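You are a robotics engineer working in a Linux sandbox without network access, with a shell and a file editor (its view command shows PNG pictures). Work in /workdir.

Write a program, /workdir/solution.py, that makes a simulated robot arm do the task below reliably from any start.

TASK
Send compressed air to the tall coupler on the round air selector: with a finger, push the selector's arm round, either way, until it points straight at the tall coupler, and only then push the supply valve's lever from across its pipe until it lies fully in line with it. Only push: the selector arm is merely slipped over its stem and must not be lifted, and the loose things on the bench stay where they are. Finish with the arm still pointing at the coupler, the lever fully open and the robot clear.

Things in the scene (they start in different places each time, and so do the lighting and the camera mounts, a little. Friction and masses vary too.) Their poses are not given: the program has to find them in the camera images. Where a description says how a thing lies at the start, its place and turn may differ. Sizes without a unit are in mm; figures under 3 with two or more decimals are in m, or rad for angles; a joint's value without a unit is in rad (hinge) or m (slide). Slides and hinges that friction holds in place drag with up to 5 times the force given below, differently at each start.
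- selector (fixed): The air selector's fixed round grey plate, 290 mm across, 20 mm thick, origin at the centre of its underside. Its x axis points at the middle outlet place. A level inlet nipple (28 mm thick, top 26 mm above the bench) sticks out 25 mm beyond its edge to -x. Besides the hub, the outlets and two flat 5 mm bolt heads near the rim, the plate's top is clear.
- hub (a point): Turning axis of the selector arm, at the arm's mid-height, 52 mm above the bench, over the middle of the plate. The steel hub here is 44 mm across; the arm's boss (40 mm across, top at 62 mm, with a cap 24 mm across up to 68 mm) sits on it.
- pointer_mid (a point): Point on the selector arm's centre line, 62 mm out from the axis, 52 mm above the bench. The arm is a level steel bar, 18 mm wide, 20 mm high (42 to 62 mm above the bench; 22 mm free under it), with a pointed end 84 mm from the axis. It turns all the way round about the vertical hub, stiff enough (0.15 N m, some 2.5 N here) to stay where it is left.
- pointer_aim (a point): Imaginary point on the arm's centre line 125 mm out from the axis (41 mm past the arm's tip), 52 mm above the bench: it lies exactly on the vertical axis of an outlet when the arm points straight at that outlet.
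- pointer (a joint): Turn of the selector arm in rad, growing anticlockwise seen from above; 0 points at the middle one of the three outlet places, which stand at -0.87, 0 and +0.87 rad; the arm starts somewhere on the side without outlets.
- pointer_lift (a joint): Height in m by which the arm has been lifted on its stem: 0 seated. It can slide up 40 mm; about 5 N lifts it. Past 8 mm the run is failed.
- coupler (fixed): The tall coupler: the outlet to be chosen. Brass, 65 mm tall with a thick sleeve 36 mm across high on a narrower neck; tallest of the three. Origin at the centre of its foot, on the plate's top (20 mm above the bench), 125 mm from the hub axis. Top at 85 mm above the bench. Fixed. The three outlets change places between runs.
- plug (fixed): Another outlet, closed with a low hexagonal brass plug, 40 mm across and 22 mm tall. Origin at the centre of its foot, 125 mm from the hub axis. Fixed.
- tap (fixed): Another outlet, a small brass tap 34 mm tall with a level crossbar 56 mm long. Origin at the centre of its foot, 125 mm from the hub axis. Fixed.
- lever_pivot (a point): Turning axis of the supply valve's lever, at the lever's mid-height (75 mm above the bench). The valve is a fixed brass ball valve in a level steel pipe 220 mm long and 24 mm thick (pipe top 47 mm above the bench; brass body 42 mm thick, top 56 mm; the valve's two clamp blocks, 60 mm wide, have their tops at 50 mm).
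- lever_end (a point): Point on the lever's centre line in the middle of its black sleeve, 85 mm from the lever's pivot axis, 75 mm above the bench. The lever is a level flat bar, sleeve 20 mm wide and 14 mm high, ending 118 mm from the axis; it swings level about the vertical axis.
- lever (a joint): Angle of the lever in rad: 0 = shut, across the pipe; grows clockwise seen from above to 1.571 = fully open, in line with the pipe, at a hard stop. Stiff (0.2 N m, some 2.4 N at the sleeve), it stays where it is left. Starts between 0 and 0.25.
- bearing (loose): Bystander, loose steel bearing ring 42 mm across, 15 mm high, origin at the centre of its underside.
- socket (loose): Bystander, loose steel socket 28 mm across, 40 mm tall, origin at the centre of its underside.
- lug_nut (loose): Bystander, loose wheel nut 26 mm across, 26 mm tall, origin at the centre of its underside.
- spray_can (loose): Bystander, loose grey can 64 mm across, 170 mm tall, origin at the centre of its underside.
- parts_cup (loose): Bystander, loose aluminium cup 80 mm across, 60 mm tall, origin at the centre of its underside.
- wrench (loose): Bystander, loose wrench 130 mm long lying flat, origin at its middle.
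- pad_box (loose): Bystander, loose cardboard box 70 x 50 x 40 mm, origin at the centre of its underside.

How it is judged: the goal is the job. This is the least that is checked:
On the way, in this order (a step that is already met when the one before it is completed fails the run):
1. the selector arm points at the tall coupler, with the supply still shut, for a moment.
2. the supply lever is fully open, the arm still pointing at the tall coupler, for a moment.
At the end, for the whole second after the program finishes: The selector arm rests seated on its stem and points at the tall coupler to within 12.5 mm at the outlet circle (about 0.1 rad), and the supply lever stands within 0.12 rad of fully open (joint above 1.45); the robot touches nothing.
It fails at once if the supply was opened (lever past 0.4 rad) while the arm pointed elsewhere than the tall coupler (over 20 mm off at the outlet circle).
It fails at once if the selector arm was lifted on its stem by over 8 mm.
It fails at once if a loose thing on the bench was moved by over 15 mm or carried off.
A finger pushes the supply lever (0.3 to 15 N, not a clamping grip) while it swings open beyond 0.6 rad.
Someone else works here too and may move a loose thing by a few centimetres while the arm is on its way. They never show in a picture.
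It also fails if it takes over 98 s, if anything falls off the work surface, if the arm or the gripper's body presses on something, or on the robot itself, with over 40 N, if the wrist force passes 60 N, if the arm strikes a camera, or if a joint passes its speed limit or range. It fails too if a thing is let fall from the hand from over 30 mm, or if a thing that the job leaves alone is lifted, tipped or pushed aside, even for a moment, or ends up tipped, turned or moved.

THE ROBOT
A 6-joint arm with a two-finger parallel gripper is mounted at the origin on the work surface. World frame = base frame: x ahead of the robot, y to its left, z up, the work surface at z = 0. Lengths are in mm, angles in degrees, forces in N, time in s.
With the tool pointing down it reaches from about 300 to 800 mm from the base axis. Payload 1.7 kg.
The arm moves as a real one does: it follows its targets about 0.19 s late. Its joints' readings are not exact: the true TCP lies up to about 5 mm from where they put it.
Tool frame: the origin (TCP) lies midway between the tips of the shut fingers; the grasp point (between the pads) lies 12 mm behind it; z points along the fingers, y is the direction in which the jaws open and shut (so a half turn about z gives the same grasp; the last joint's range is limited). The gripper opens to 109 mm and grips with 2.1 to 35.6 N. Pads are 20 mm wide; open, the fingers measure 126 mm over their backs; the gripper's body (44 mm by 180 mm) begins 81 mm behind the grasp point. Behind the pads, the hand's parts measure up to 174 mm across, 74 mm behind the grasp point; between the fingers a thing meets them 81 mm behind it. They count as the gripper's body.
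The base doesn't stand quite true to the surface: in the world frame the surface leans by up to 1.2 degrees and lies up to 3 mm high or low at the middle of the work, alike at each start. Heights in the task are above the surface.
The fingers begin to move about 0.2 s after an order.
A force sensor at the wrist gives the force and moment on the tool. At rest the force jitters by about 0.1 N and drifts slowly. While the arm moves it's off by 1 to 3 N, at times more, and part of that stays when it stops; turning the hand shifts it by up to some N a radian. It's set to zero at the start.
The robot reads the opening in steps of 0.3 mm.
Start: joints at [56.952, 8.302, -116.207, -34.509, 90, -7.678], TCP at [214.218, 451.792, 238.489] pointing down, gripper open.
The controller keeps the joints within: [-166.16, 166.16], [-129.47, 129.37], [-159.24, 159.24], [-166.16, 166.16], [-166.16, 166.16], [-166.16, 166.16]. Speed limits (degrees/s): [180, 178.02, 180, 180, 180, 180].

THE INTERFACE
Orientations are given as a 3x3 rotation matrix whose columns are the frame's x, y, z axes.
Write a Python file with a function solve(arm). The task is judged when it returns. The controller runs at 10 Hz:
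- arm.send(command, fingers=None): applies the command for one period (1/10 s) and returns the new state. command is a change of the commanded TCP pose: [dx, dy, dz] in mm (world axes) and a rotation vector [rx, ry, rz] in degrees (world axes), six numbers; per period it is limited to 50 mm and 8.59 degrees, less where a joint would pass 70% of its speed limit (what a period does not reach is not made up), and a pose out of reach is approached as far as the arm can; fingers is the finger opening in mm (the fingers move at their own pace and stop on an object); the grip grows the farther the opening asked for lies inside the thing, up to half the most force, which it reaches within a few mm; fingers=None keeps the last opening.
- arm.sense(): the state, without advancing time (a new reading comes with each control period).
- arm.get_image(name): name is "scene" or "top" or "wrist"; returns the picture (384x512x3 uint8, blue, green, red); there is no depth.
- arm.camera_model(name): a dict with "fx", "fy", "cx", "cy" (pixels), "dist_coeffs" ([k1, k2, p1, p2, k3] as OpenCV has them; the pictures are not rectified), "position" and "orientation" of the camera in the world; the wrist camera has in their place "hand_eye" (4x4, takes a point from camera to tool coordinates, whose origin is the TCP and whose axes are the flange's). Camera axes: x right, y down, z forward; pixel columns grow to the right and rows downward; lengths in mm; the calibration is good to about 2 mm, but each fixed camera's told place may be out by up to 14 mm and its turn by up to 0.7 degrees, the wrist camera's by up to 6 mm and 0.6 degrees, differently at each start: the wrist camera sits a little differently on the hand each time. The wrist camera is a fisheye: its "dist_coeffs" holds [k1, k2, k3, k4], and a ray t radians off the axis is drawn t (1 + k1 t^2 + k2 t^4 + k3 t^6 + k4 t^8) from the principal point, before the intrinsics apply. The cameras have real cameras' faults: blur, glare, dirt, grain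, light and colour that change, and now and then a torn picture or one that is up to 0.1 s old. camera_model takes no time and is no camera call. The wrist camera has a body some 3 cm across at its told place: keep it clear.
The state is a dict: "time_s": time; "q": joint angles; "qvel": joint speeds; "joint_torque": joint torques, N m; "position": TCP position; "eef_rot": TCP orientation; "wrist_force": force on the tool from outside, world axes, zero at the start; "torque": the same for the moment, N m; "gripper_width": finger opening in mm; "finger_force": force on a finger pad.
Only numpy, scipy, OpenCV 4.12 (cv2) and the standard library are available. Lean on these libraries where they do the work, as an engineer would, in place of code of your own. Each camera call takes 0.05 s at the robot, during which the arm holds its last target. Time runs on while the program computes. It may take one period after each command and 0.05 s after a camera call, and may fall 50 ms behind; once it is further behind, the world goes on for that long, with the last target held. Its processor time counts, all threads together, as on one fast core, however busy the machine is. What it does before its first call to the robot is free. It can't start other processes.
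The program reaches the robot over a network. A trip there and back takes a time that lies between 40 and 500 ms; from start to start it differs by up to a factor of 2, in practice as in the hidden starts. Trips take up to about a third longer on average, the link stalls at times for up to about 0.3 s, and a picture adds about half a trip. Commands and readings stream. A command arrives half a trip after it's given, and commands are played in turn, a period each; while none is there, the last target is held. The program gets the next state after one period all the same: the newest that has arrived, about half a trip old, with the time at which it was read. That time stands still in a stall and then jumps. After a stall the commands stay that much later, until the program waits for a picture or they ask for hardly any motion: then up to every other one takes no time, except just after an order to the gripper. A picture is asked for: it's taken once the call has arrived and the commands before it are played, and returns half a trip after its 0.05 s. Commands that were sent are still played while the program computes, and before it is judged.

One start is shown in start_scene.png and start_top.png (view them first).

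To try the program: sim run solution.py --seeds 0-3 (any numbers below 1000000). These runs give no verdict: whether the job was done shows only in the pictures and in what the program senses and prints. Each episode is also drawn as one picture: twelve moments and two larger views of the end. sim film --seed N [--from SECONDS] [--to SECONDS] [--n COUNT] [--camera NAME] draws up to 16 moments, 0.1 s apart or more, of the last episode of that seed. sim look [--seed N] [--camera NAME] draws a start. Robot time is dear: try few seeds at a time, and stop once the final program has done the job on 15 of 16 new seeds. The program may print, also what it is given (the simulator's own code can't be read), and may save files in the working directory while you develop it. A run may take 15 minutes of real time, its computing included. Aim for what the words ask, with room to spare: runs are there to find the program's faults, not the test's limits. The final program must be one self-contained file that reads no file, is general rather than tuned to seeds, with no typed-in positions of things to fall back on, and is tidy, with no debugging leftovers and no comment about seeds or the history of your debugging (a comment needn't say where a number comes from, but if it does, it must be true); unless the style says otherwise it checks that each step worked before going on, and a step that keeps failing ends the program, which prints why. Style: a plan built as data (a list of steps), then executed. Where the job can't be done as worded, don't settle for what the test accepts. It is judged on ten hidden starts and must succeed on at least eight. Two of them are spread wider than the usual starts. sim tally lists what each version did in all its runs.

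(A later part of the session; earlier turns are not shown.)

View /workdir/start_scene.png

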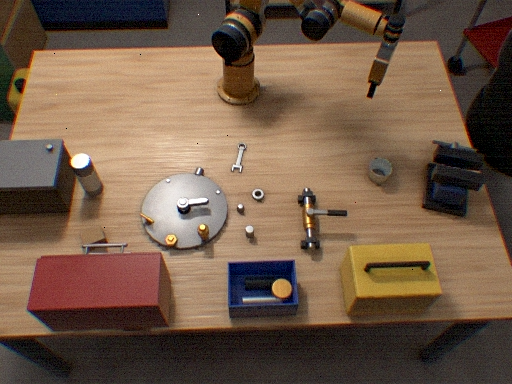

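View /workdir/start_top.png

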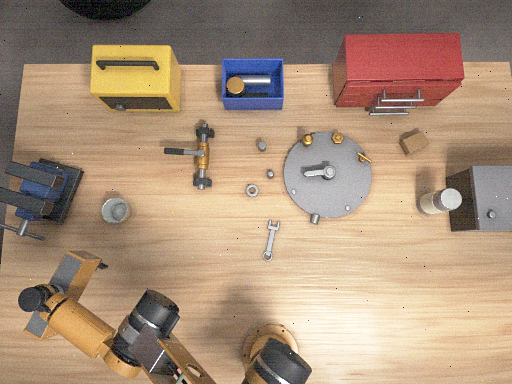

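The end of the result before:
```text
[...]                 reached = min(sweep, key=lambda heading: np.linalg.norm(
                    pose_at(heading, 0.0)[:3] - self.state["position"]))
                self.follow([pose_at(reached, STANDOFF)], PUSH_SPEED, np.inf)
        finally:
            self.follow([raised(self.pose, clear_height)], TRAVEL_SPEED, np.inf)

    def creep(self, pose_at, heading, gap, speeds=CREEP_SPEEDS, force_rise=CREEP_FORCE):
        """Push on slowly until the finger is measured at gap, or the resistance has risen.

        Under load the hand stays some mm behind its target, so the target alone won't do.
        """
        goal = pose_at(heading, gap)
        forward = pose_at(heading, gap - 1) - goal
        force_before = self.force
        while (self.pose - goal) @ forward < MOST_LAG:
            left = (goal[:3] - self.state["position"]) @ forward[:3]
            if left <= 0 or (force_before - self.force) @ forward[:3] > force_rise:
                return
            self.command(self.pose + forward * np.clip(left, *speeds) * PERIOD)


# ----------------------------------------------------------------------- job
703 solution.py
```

```bash
cd /workdir; sim run solution.py --seeds 100-103 | grep -v 'calibrate\|find the\|measure the'; sim tally | tail -3
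```

```text
seed 100: ran (52.68 s, 1.21 s of it while the program computed)
  peaks (forces smoothed over 0.04 s; joint_speed as a share of its limit): {'wrist_N': 17.96, 'joint_speed': 0.49}
  printed:
     9.6 s: turn the selector's arm to the coupler
      the arm points -1.9 mm beside the coupler
    33.8 s: open the valve
      the lever stands -0.005 rad from the pipe's line
    Done: the arm points at the tall coupler and the supply is open.
seed 101: ran (55.68 s, 1.24 s of it while the program computed)
  peaks (forces smoothed over 0.04 s; joint_speed as a share of its limit): {'wrist_N': 11.27, 'joint_speed': 0.45}
  printed:
    11.2 s: turn the selector's arm to the coupler
      the arm points +1.0 mm beside the coupler
    33.5 s: open the valve
      the lever stands +0.006 rad from the pipe's line
    Done: the arm points at the tall coupler and the supply is open.
seed 102: ran (46.98 s, 1.26 s of it while the program computed)
  peaks (forces smoothed over 0.04 s; joint_speed as a share of its limit): {'wrist_N': 6.78, 'joint_speed': 0.43}
  printed:
     8.5 s: turn the selector's arm to the coupler
      the arm points +1.8 mm beside the coupler
    29.1 s: open the valve
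      the lever stands +0.008 rad from the pipe's line
    Done: the arm points at the tall coupler and the supply is open.
seed 103: ran (50.71 s, 1.27 s of it while the program computed)
  peaks (forces smoothed over 0.04 s; joint_speed as a share of its limit): {'wrist_N': 7.71, 'joint_speed': 0.43}
  printed:
     9.8 s: turn the selector's arm to the coupler
      the arm points -2.1 mm beside the coupler
    33.0 s: open the valve
      the lever stands -0.005 rad from the pipe's line
    Done: the arm points at the tall coupler and the supply is open.
seed 100 drawn, picture: /workdir/pics/film_23_100.png
seed 101 drawn, picture: /workdir/pics/film_23_101.png
seed 102 drawn, picture: /workdir/pics/film_23_102.png
seed 103 drawn, picture: /workdir/pics/film_23_103.png
4 run
version 5, dev/touch.py: 2 runs, on seeds 3-4; peak wrist force 17 N, highest fall 0 mm, largest shift of a thing to be left alone 0 mm
version 6, dev/logged.py: 4 runs, on seeds 19,28-29,35; peak wrist force 33 N, highest fall 0 mm, largest shift of a thing to be left alone 0 mm
version 7, solution.py as it stands: 4 runs, on seeds 100-103; peak wrist force 18 N, highest fall 0 mm, largest shift of a thing to be left alone 0 mm
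```

```bash
cd /workdir; for r in 104-107 108-111 112-115; do sim run solution.py --seeds $r | grep -v 'calibrate\|find the\|measure the\|printed'; done; sim tally | tail -1
python3 - <<'E'
import cv2,glob,numpy as np
ims=[]
for s in range(100,116):
    im=cv2.imread(glob.glob(f'pics/film_*_{s}.png')[0]);w=im[675:1010,:600].copy();t=im[790:990,680:1150]
    t=cv2.resize(t,(600,255),interpolation=cv2.INTER_CUBIC);cv2.putText(w,str(s),(5,50),0,1,(0,0,255),2);ims.append(np.vstack([w[:290],t]))
for k in range(2): cv2.imwrite(f'pics/end{k}.png',np.vstack([np.hstack(ims[k*8+i:k*8+i+4]) for i in(0,4)]))
E
```

View /workdir/pics/end0.png

View /workdir/pics/end1.png

```text
seed 104: ran (55.45 s, 1.32 s of it while the program computed)
  peaks (forces smoothed over 0.04 s; joint_speed as a share of its limit): {'wrist_N': 15.47, 'joint_speed': 0.47}
     9.9 s: turn the selector's arm to the coupler
      the arm points +0.5 mm beside the coupler
    34.1 s: open the valve
      the lever stands +0.004 rad from the pipe's line
    Done: the arm points at the tall coupler and the supply is open.
seed 105: ran (67.25 s, 1.19 s of it while the program computed)
  peaks (forces smoothed over 0.04 s; joint_speed as a share of its limit): {'wrist_N': 14.57, 'joint_speed': 0.47}
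     8.2 s: turn the selector's arm to the coupler
      the arm points +4.8 mm beside the coupler
      the arm does not point at the coupler
    25.9 s: turn the selector's arm to the coupler
      the arm points +0.7 mm beside the coupler
    45.1 s: open the valve
      the lever stands +0.004 rad from the pipe's line
    Done: the arm points at the tall coupler and the supply is open.
seed 106: ran (53.88 s, 1.42 s of it while the program computed)
  peaks (forces smoothed over 0.04 s; joint_speed as a share of its limit): {'wrist_N': 9.85, 'joint_speed': 0.4}
     9.6 s: turn the selector's arm to the coupler
      the arm points -0.2 mm beside the coupler
    31.9 s: open the valve
      the lever stands -0.000 rad from the pipe's line
    Done: the arm points at the tall coupler and the supply is open.
seed 107: ran (48.51 s, 1.27 s of it while the program computed)
  peaks (forces smoothed over 0.04 s; joint_speed as a share of its limit): {'wrist_N': 6.3, 'joint_speed': 0.42}
     8.4 s: turn the selector's arm to the coupler
      the arm points +0.3 mm beside the coupler
    28.6 s: open the valve
      the lever stands -0.001 rad from the pipe's line
    Done: the arm points at the tall coupler and the supply is open.
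seed 104 drawn, picture: /workdir/pics/film_27_104.png
seed 105 drawn, picture: /workdir/pics/film_27_105.png
seed 106 drawn, picture: /workdir/pics/film_27_106.png
seed 107 drawn, picture: /workdir/pics/film_27_107.png
4 run
seed 108: ran (47.07 s, 1.34 s of it while the program computed)
  peaks (forces smoothed over 0.04 s; joint_speed as a share of its limit): {'wrist_N': 12.26, 'joint_speed': 0.42}
     8.2 s: turn the selector's arm to the coupler
      the arm points -2.4 mm beside the coupler
    27.9 s: open the valve
      the lever stands +0.004 rad from the pipe's line
    Done: the arm points at the tall coupler and the supply is open.
seed 109: ran (56.38 s, 1.14 s of it while the program computed)
  peaks (forces smoothed over 0.04 s; joint_speed as a share of its limit): {'wrist_N': 10.66, 'joint_speed': 0.44}
    10.6 s: turn the selector's arm to the coupler
      the arm points -4.3 mm beside the coupler
      the arm does not point at the coupler
    28.1 s: turn the selector's arm to the coupler
      the arm points -4.3 mm beside the coupler
      the arm does not point at the coupler
    41.6 s: turn the selector's arm to the coupler
      the arm points +5.9 mm beside the coupler
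      the arm does not point at the coupler
    Stopped: could not turn the selector's arm to the coupler, because the arm does not point at the coupler.
seed 110: ran (54.67 s, 1.25 s of it while the program computed)
  peaks (forces smoothed over 0.04 s; joint_speed as a share of its limit): {'wrist_N': 15.11, 'joint_speed': 0.44}
    10.1 s: turn the selector's arm to the coupler
      the arm points -0.3 mm beside the coupler
    33.3 s: open the valve
      the lever stands +0.002 rad from the pipe's line
    Done: the arm points at the tall coupler and the supply is open.
seed 111: ran (52.3 s, 1.33 s of it while the program computed)
  peaks (forces smoothed over 0.04 s; joint_speed as a share of its limit): {'wrist_N': 9.96, 'joint_speed': 0.44}
    10.2 s: turn the selector's arm to the coupler
      the arm points +3.2 mm beside the coupler
    32.2 s: open the valve
      the lever stands +0.006 rad from the pipe's line
    Done: the arm points at the tall coupler and the supply is open.
seed 108 drawn, picture: /workdir/pics/film_31_108.png
seed 109 drawn, picture: /workdir/pics/film_31_109.png
seed 110 drawn, picture: /workdir/pics/film_31_110.png
seed 111 drawn, picture: /workdir/pics/film_31_111.png
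4 run
seed 112: ran (51.18 s, 1.2 s of it while the program computed)
  peaks (forces smoothed over 0.04 s; joint_speed as a share of its limit): {'wrist_N': 14.54, 'joint_speed': 0.42}
     8.3 s: turn the selector's arm to the coupler
      the arm points +0.6 mm beside the coupler
    29.7 s: open the valve
      the lever stands -0.000 rad from the pipe's line
    Done: the arm points at the tall coupler and the supply is open.
seed 113: ran (46.94 s, 1.27 s of it while the program computed)
  peaks (forces smoothed over 0.04 s; joint_speed as a share of its limit): {'wrist_N': 14.64, 'joint_speed': 0.46}
     8.3 s: turn the selector's arm to the coupler
      the arm points +0.6 mm beside the coupler
    27.4 s: open the valve
      the lever stands +0.010 rad from the pipe's line
    Done: the arm points at the tall coupler and the supply is open.
seed 114: ran (54.93 s, 0.98 s of it while the program computed)
  peaks (forces smoothed over 0.04 s; joint_speed as a share of its limit): {'wrist_N': 10.95, 'joint_speed': 0.44}
     9.2 s: turn the selector's arm to the coupler
      the arm points +0.5 mm beside the coupler
    32.9 s: open the valve
      the lever stands -0.004 rad from the pipe's line
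    Done: the arm points at the tall coupler and the supply is open.
seed 115: ran (56.72 s, 1.18 s of it while the program computed)
  peaks (forces smoothed over 0.04 s; joint_speed as a share of its limit): {'wrist_N': 18.75, 'joint_speed': 0.43}
     9.5 s: turn the selector's arm to the coupler
      the arm points -2.9 mm beside the coupler
    35.3 s: open the valve
      the lever stands +0.002 rad from the pipe's line
    Done: the arm points at the tall coupler and the supply is open.
seed 112 drawn, picture: /workdir/pics/film_35_112.png
seed 113 drawn, picture: /workdir/pics/film_35_113.png
seed 114 drawn, picture: /workdir/pics/film_35_114.png
seed 115 drawn, picture: /workdir/pics/film_35_115.png
4 run
version 7, solution.py as it stands: 16 runs, on seeds 100-115; peak wrist force 19 N, highest fall 0 mm, largest shift of a thing to be left alone 0 mm
```

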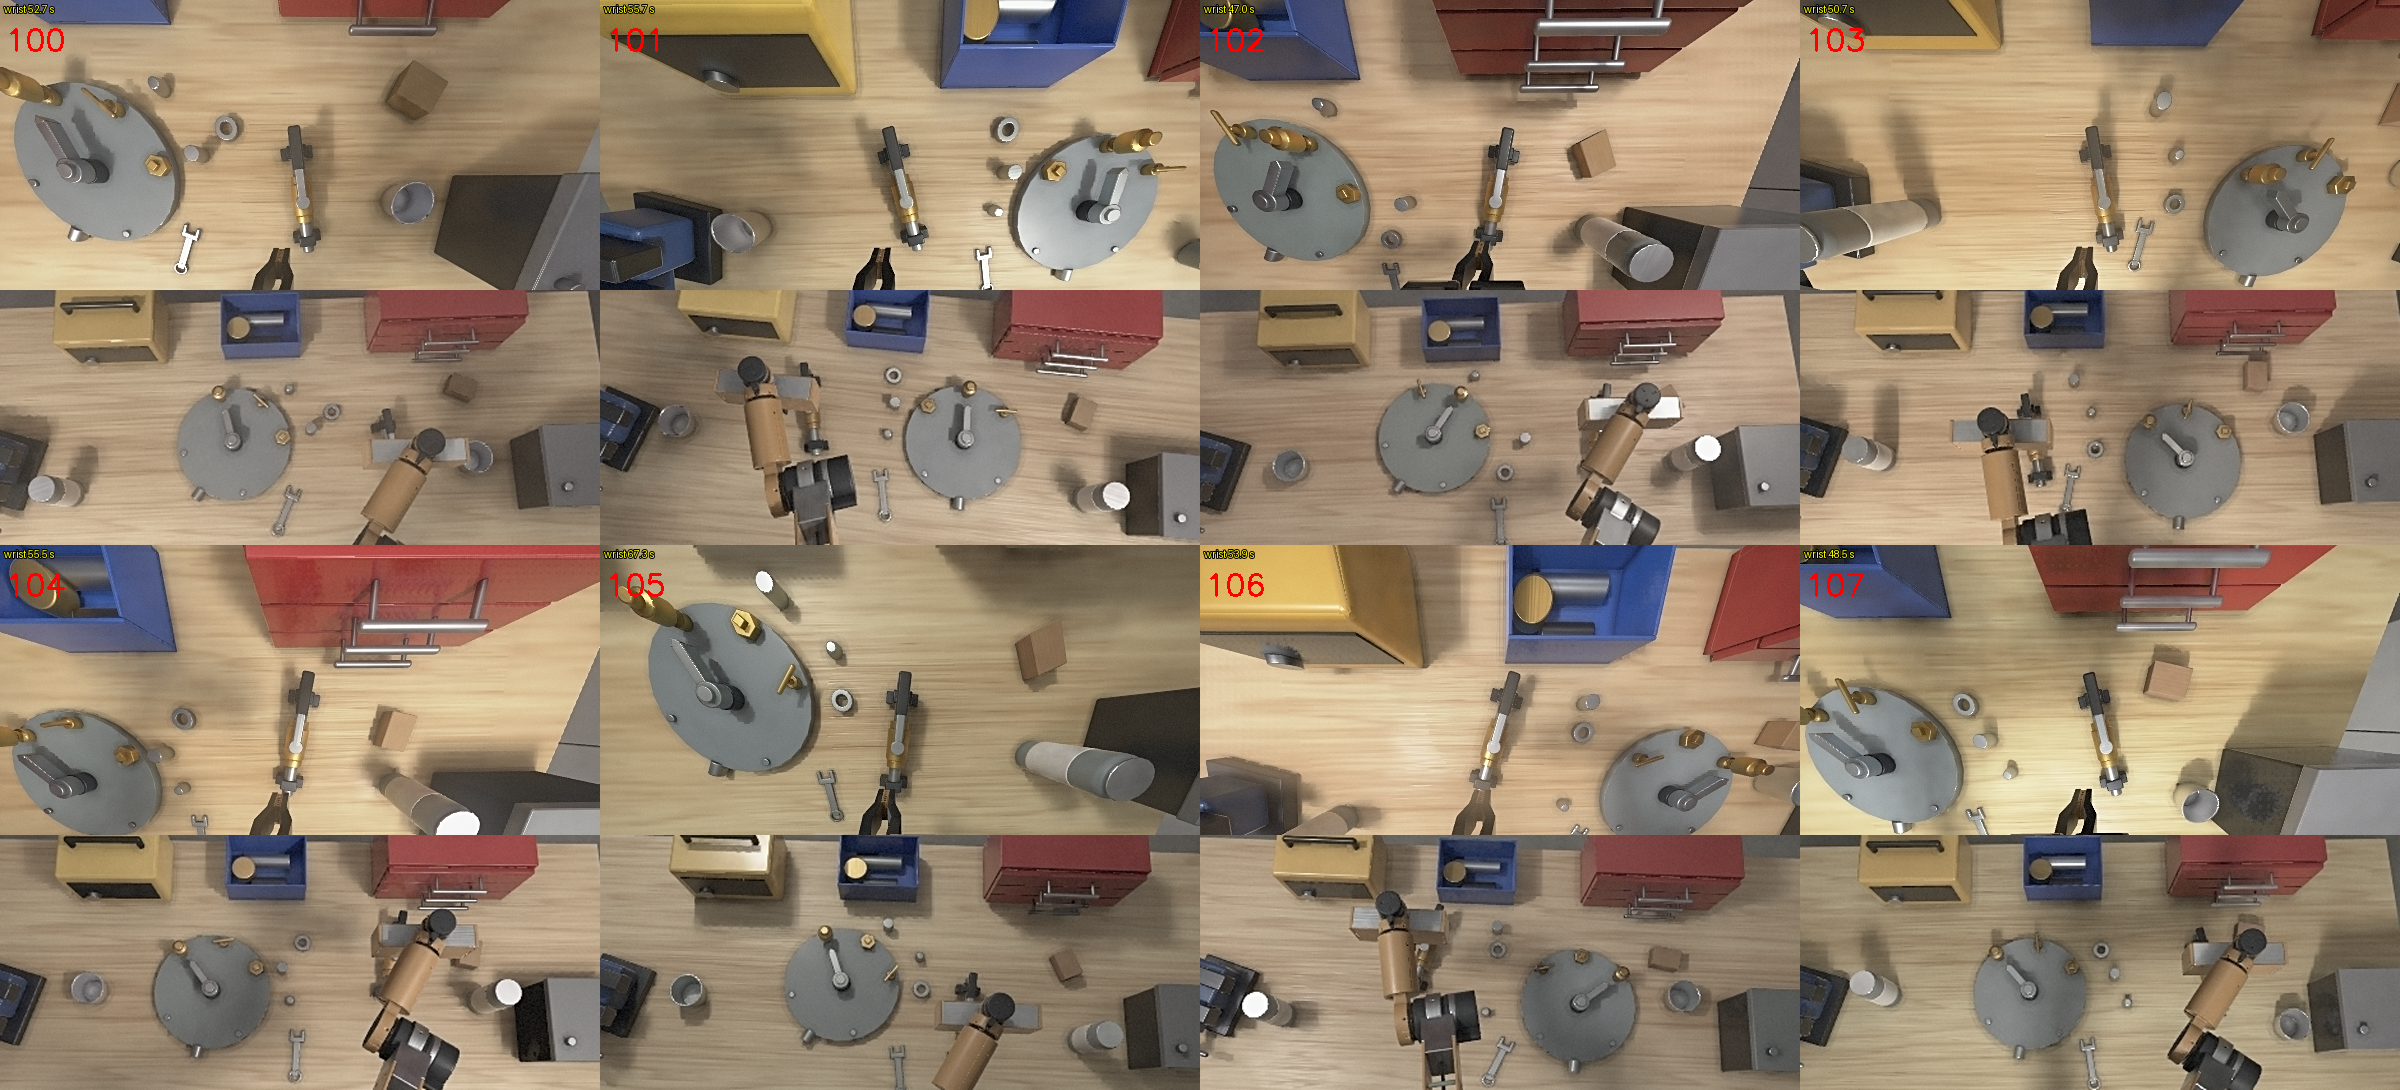

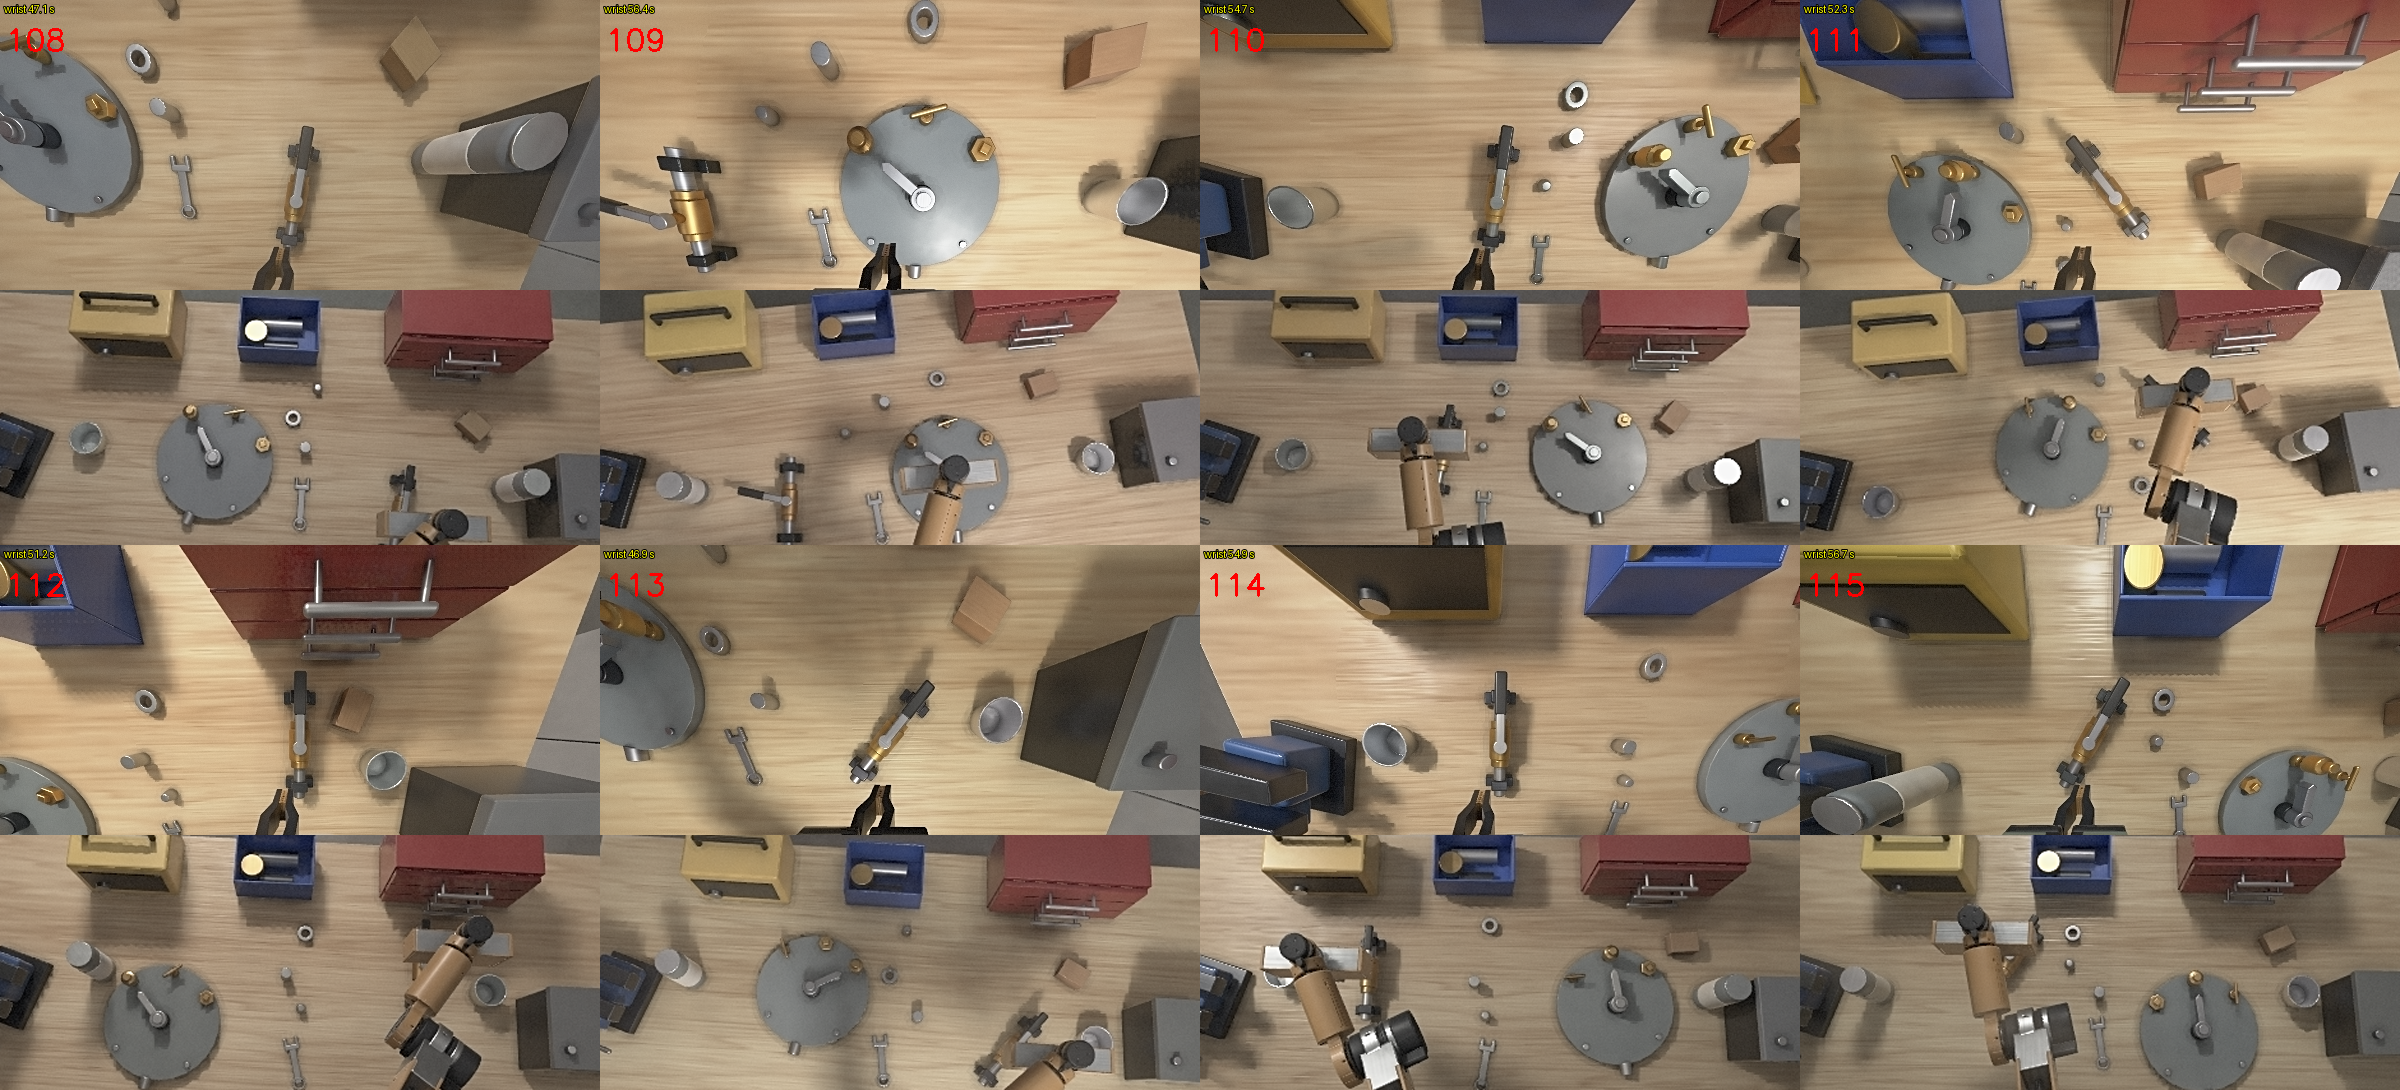

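```bash
cd /workdir; sim film --seed 109 --from 32 --to 39 --n 12 --camera wrist; sim tally; rm -rf __pycache__ dev/__pycache__; grep -n -i 'seed\|open(\|debug' solution.py
```

```text
picture: /workdir/pics/part_1_109.png
version 1, dev/probe0.py: 1 runs, on seeds 1; peak wrist force 0 N, highest fall 0 mm, largest shift of a thing to be left alone 0 mm
version 2, dev/collect.py: 8 runs, on seeds 8-9,11-12,19,26,29,32; peak wrist force 1 N, highest fall 0 mm, largest shift of a thing to be left alone 0 mm
version 3, dev/logged.py: 1 runs, on seeds 1; peak wrist force 14 N, highest fall 0 mm, largest shift of a thing to be left alone 0 mm
version 4, dev/logged.py: 3 runs, on seeds 12-14; peak wrist force 26 N, highest fall 0 mm, largest shift of a thing to be left alone 0 mm
version 5, dev/touch.py: 2 runs, on seeds 3-4; peak wrist force 17 N, highest fall 0 mm, largest shift of a thing to be left alone 0 mm
version 6, dev/logged.py: 4 runs, on seeds 19,28-29,35; peak wrist force 33 N, highest fall 0 mm, largest shift of a thing to be left alone 0 mm
version 7, solution.py as it stands: 16 runs, on seeds 100-115; peak wrist force 19 N, highest fall 0 mm, largest shift of a thing to be left alone 0 mm
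642:    def check_open(self):
```

View /workdir/pics/part_1_109.png

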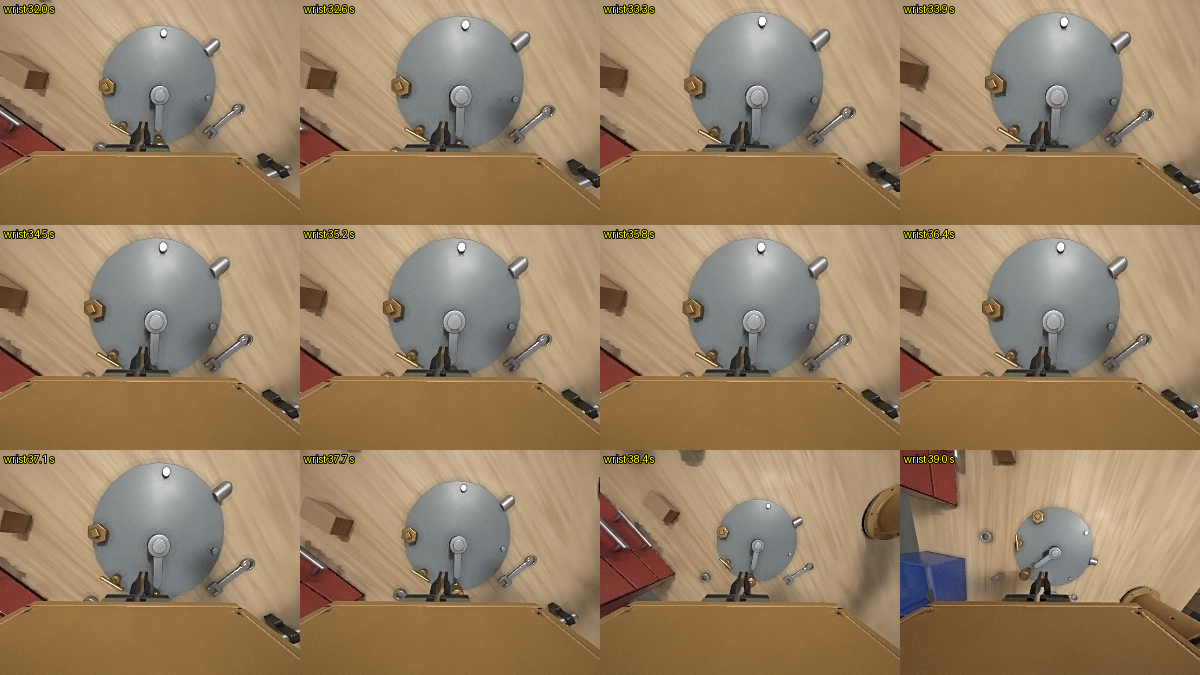

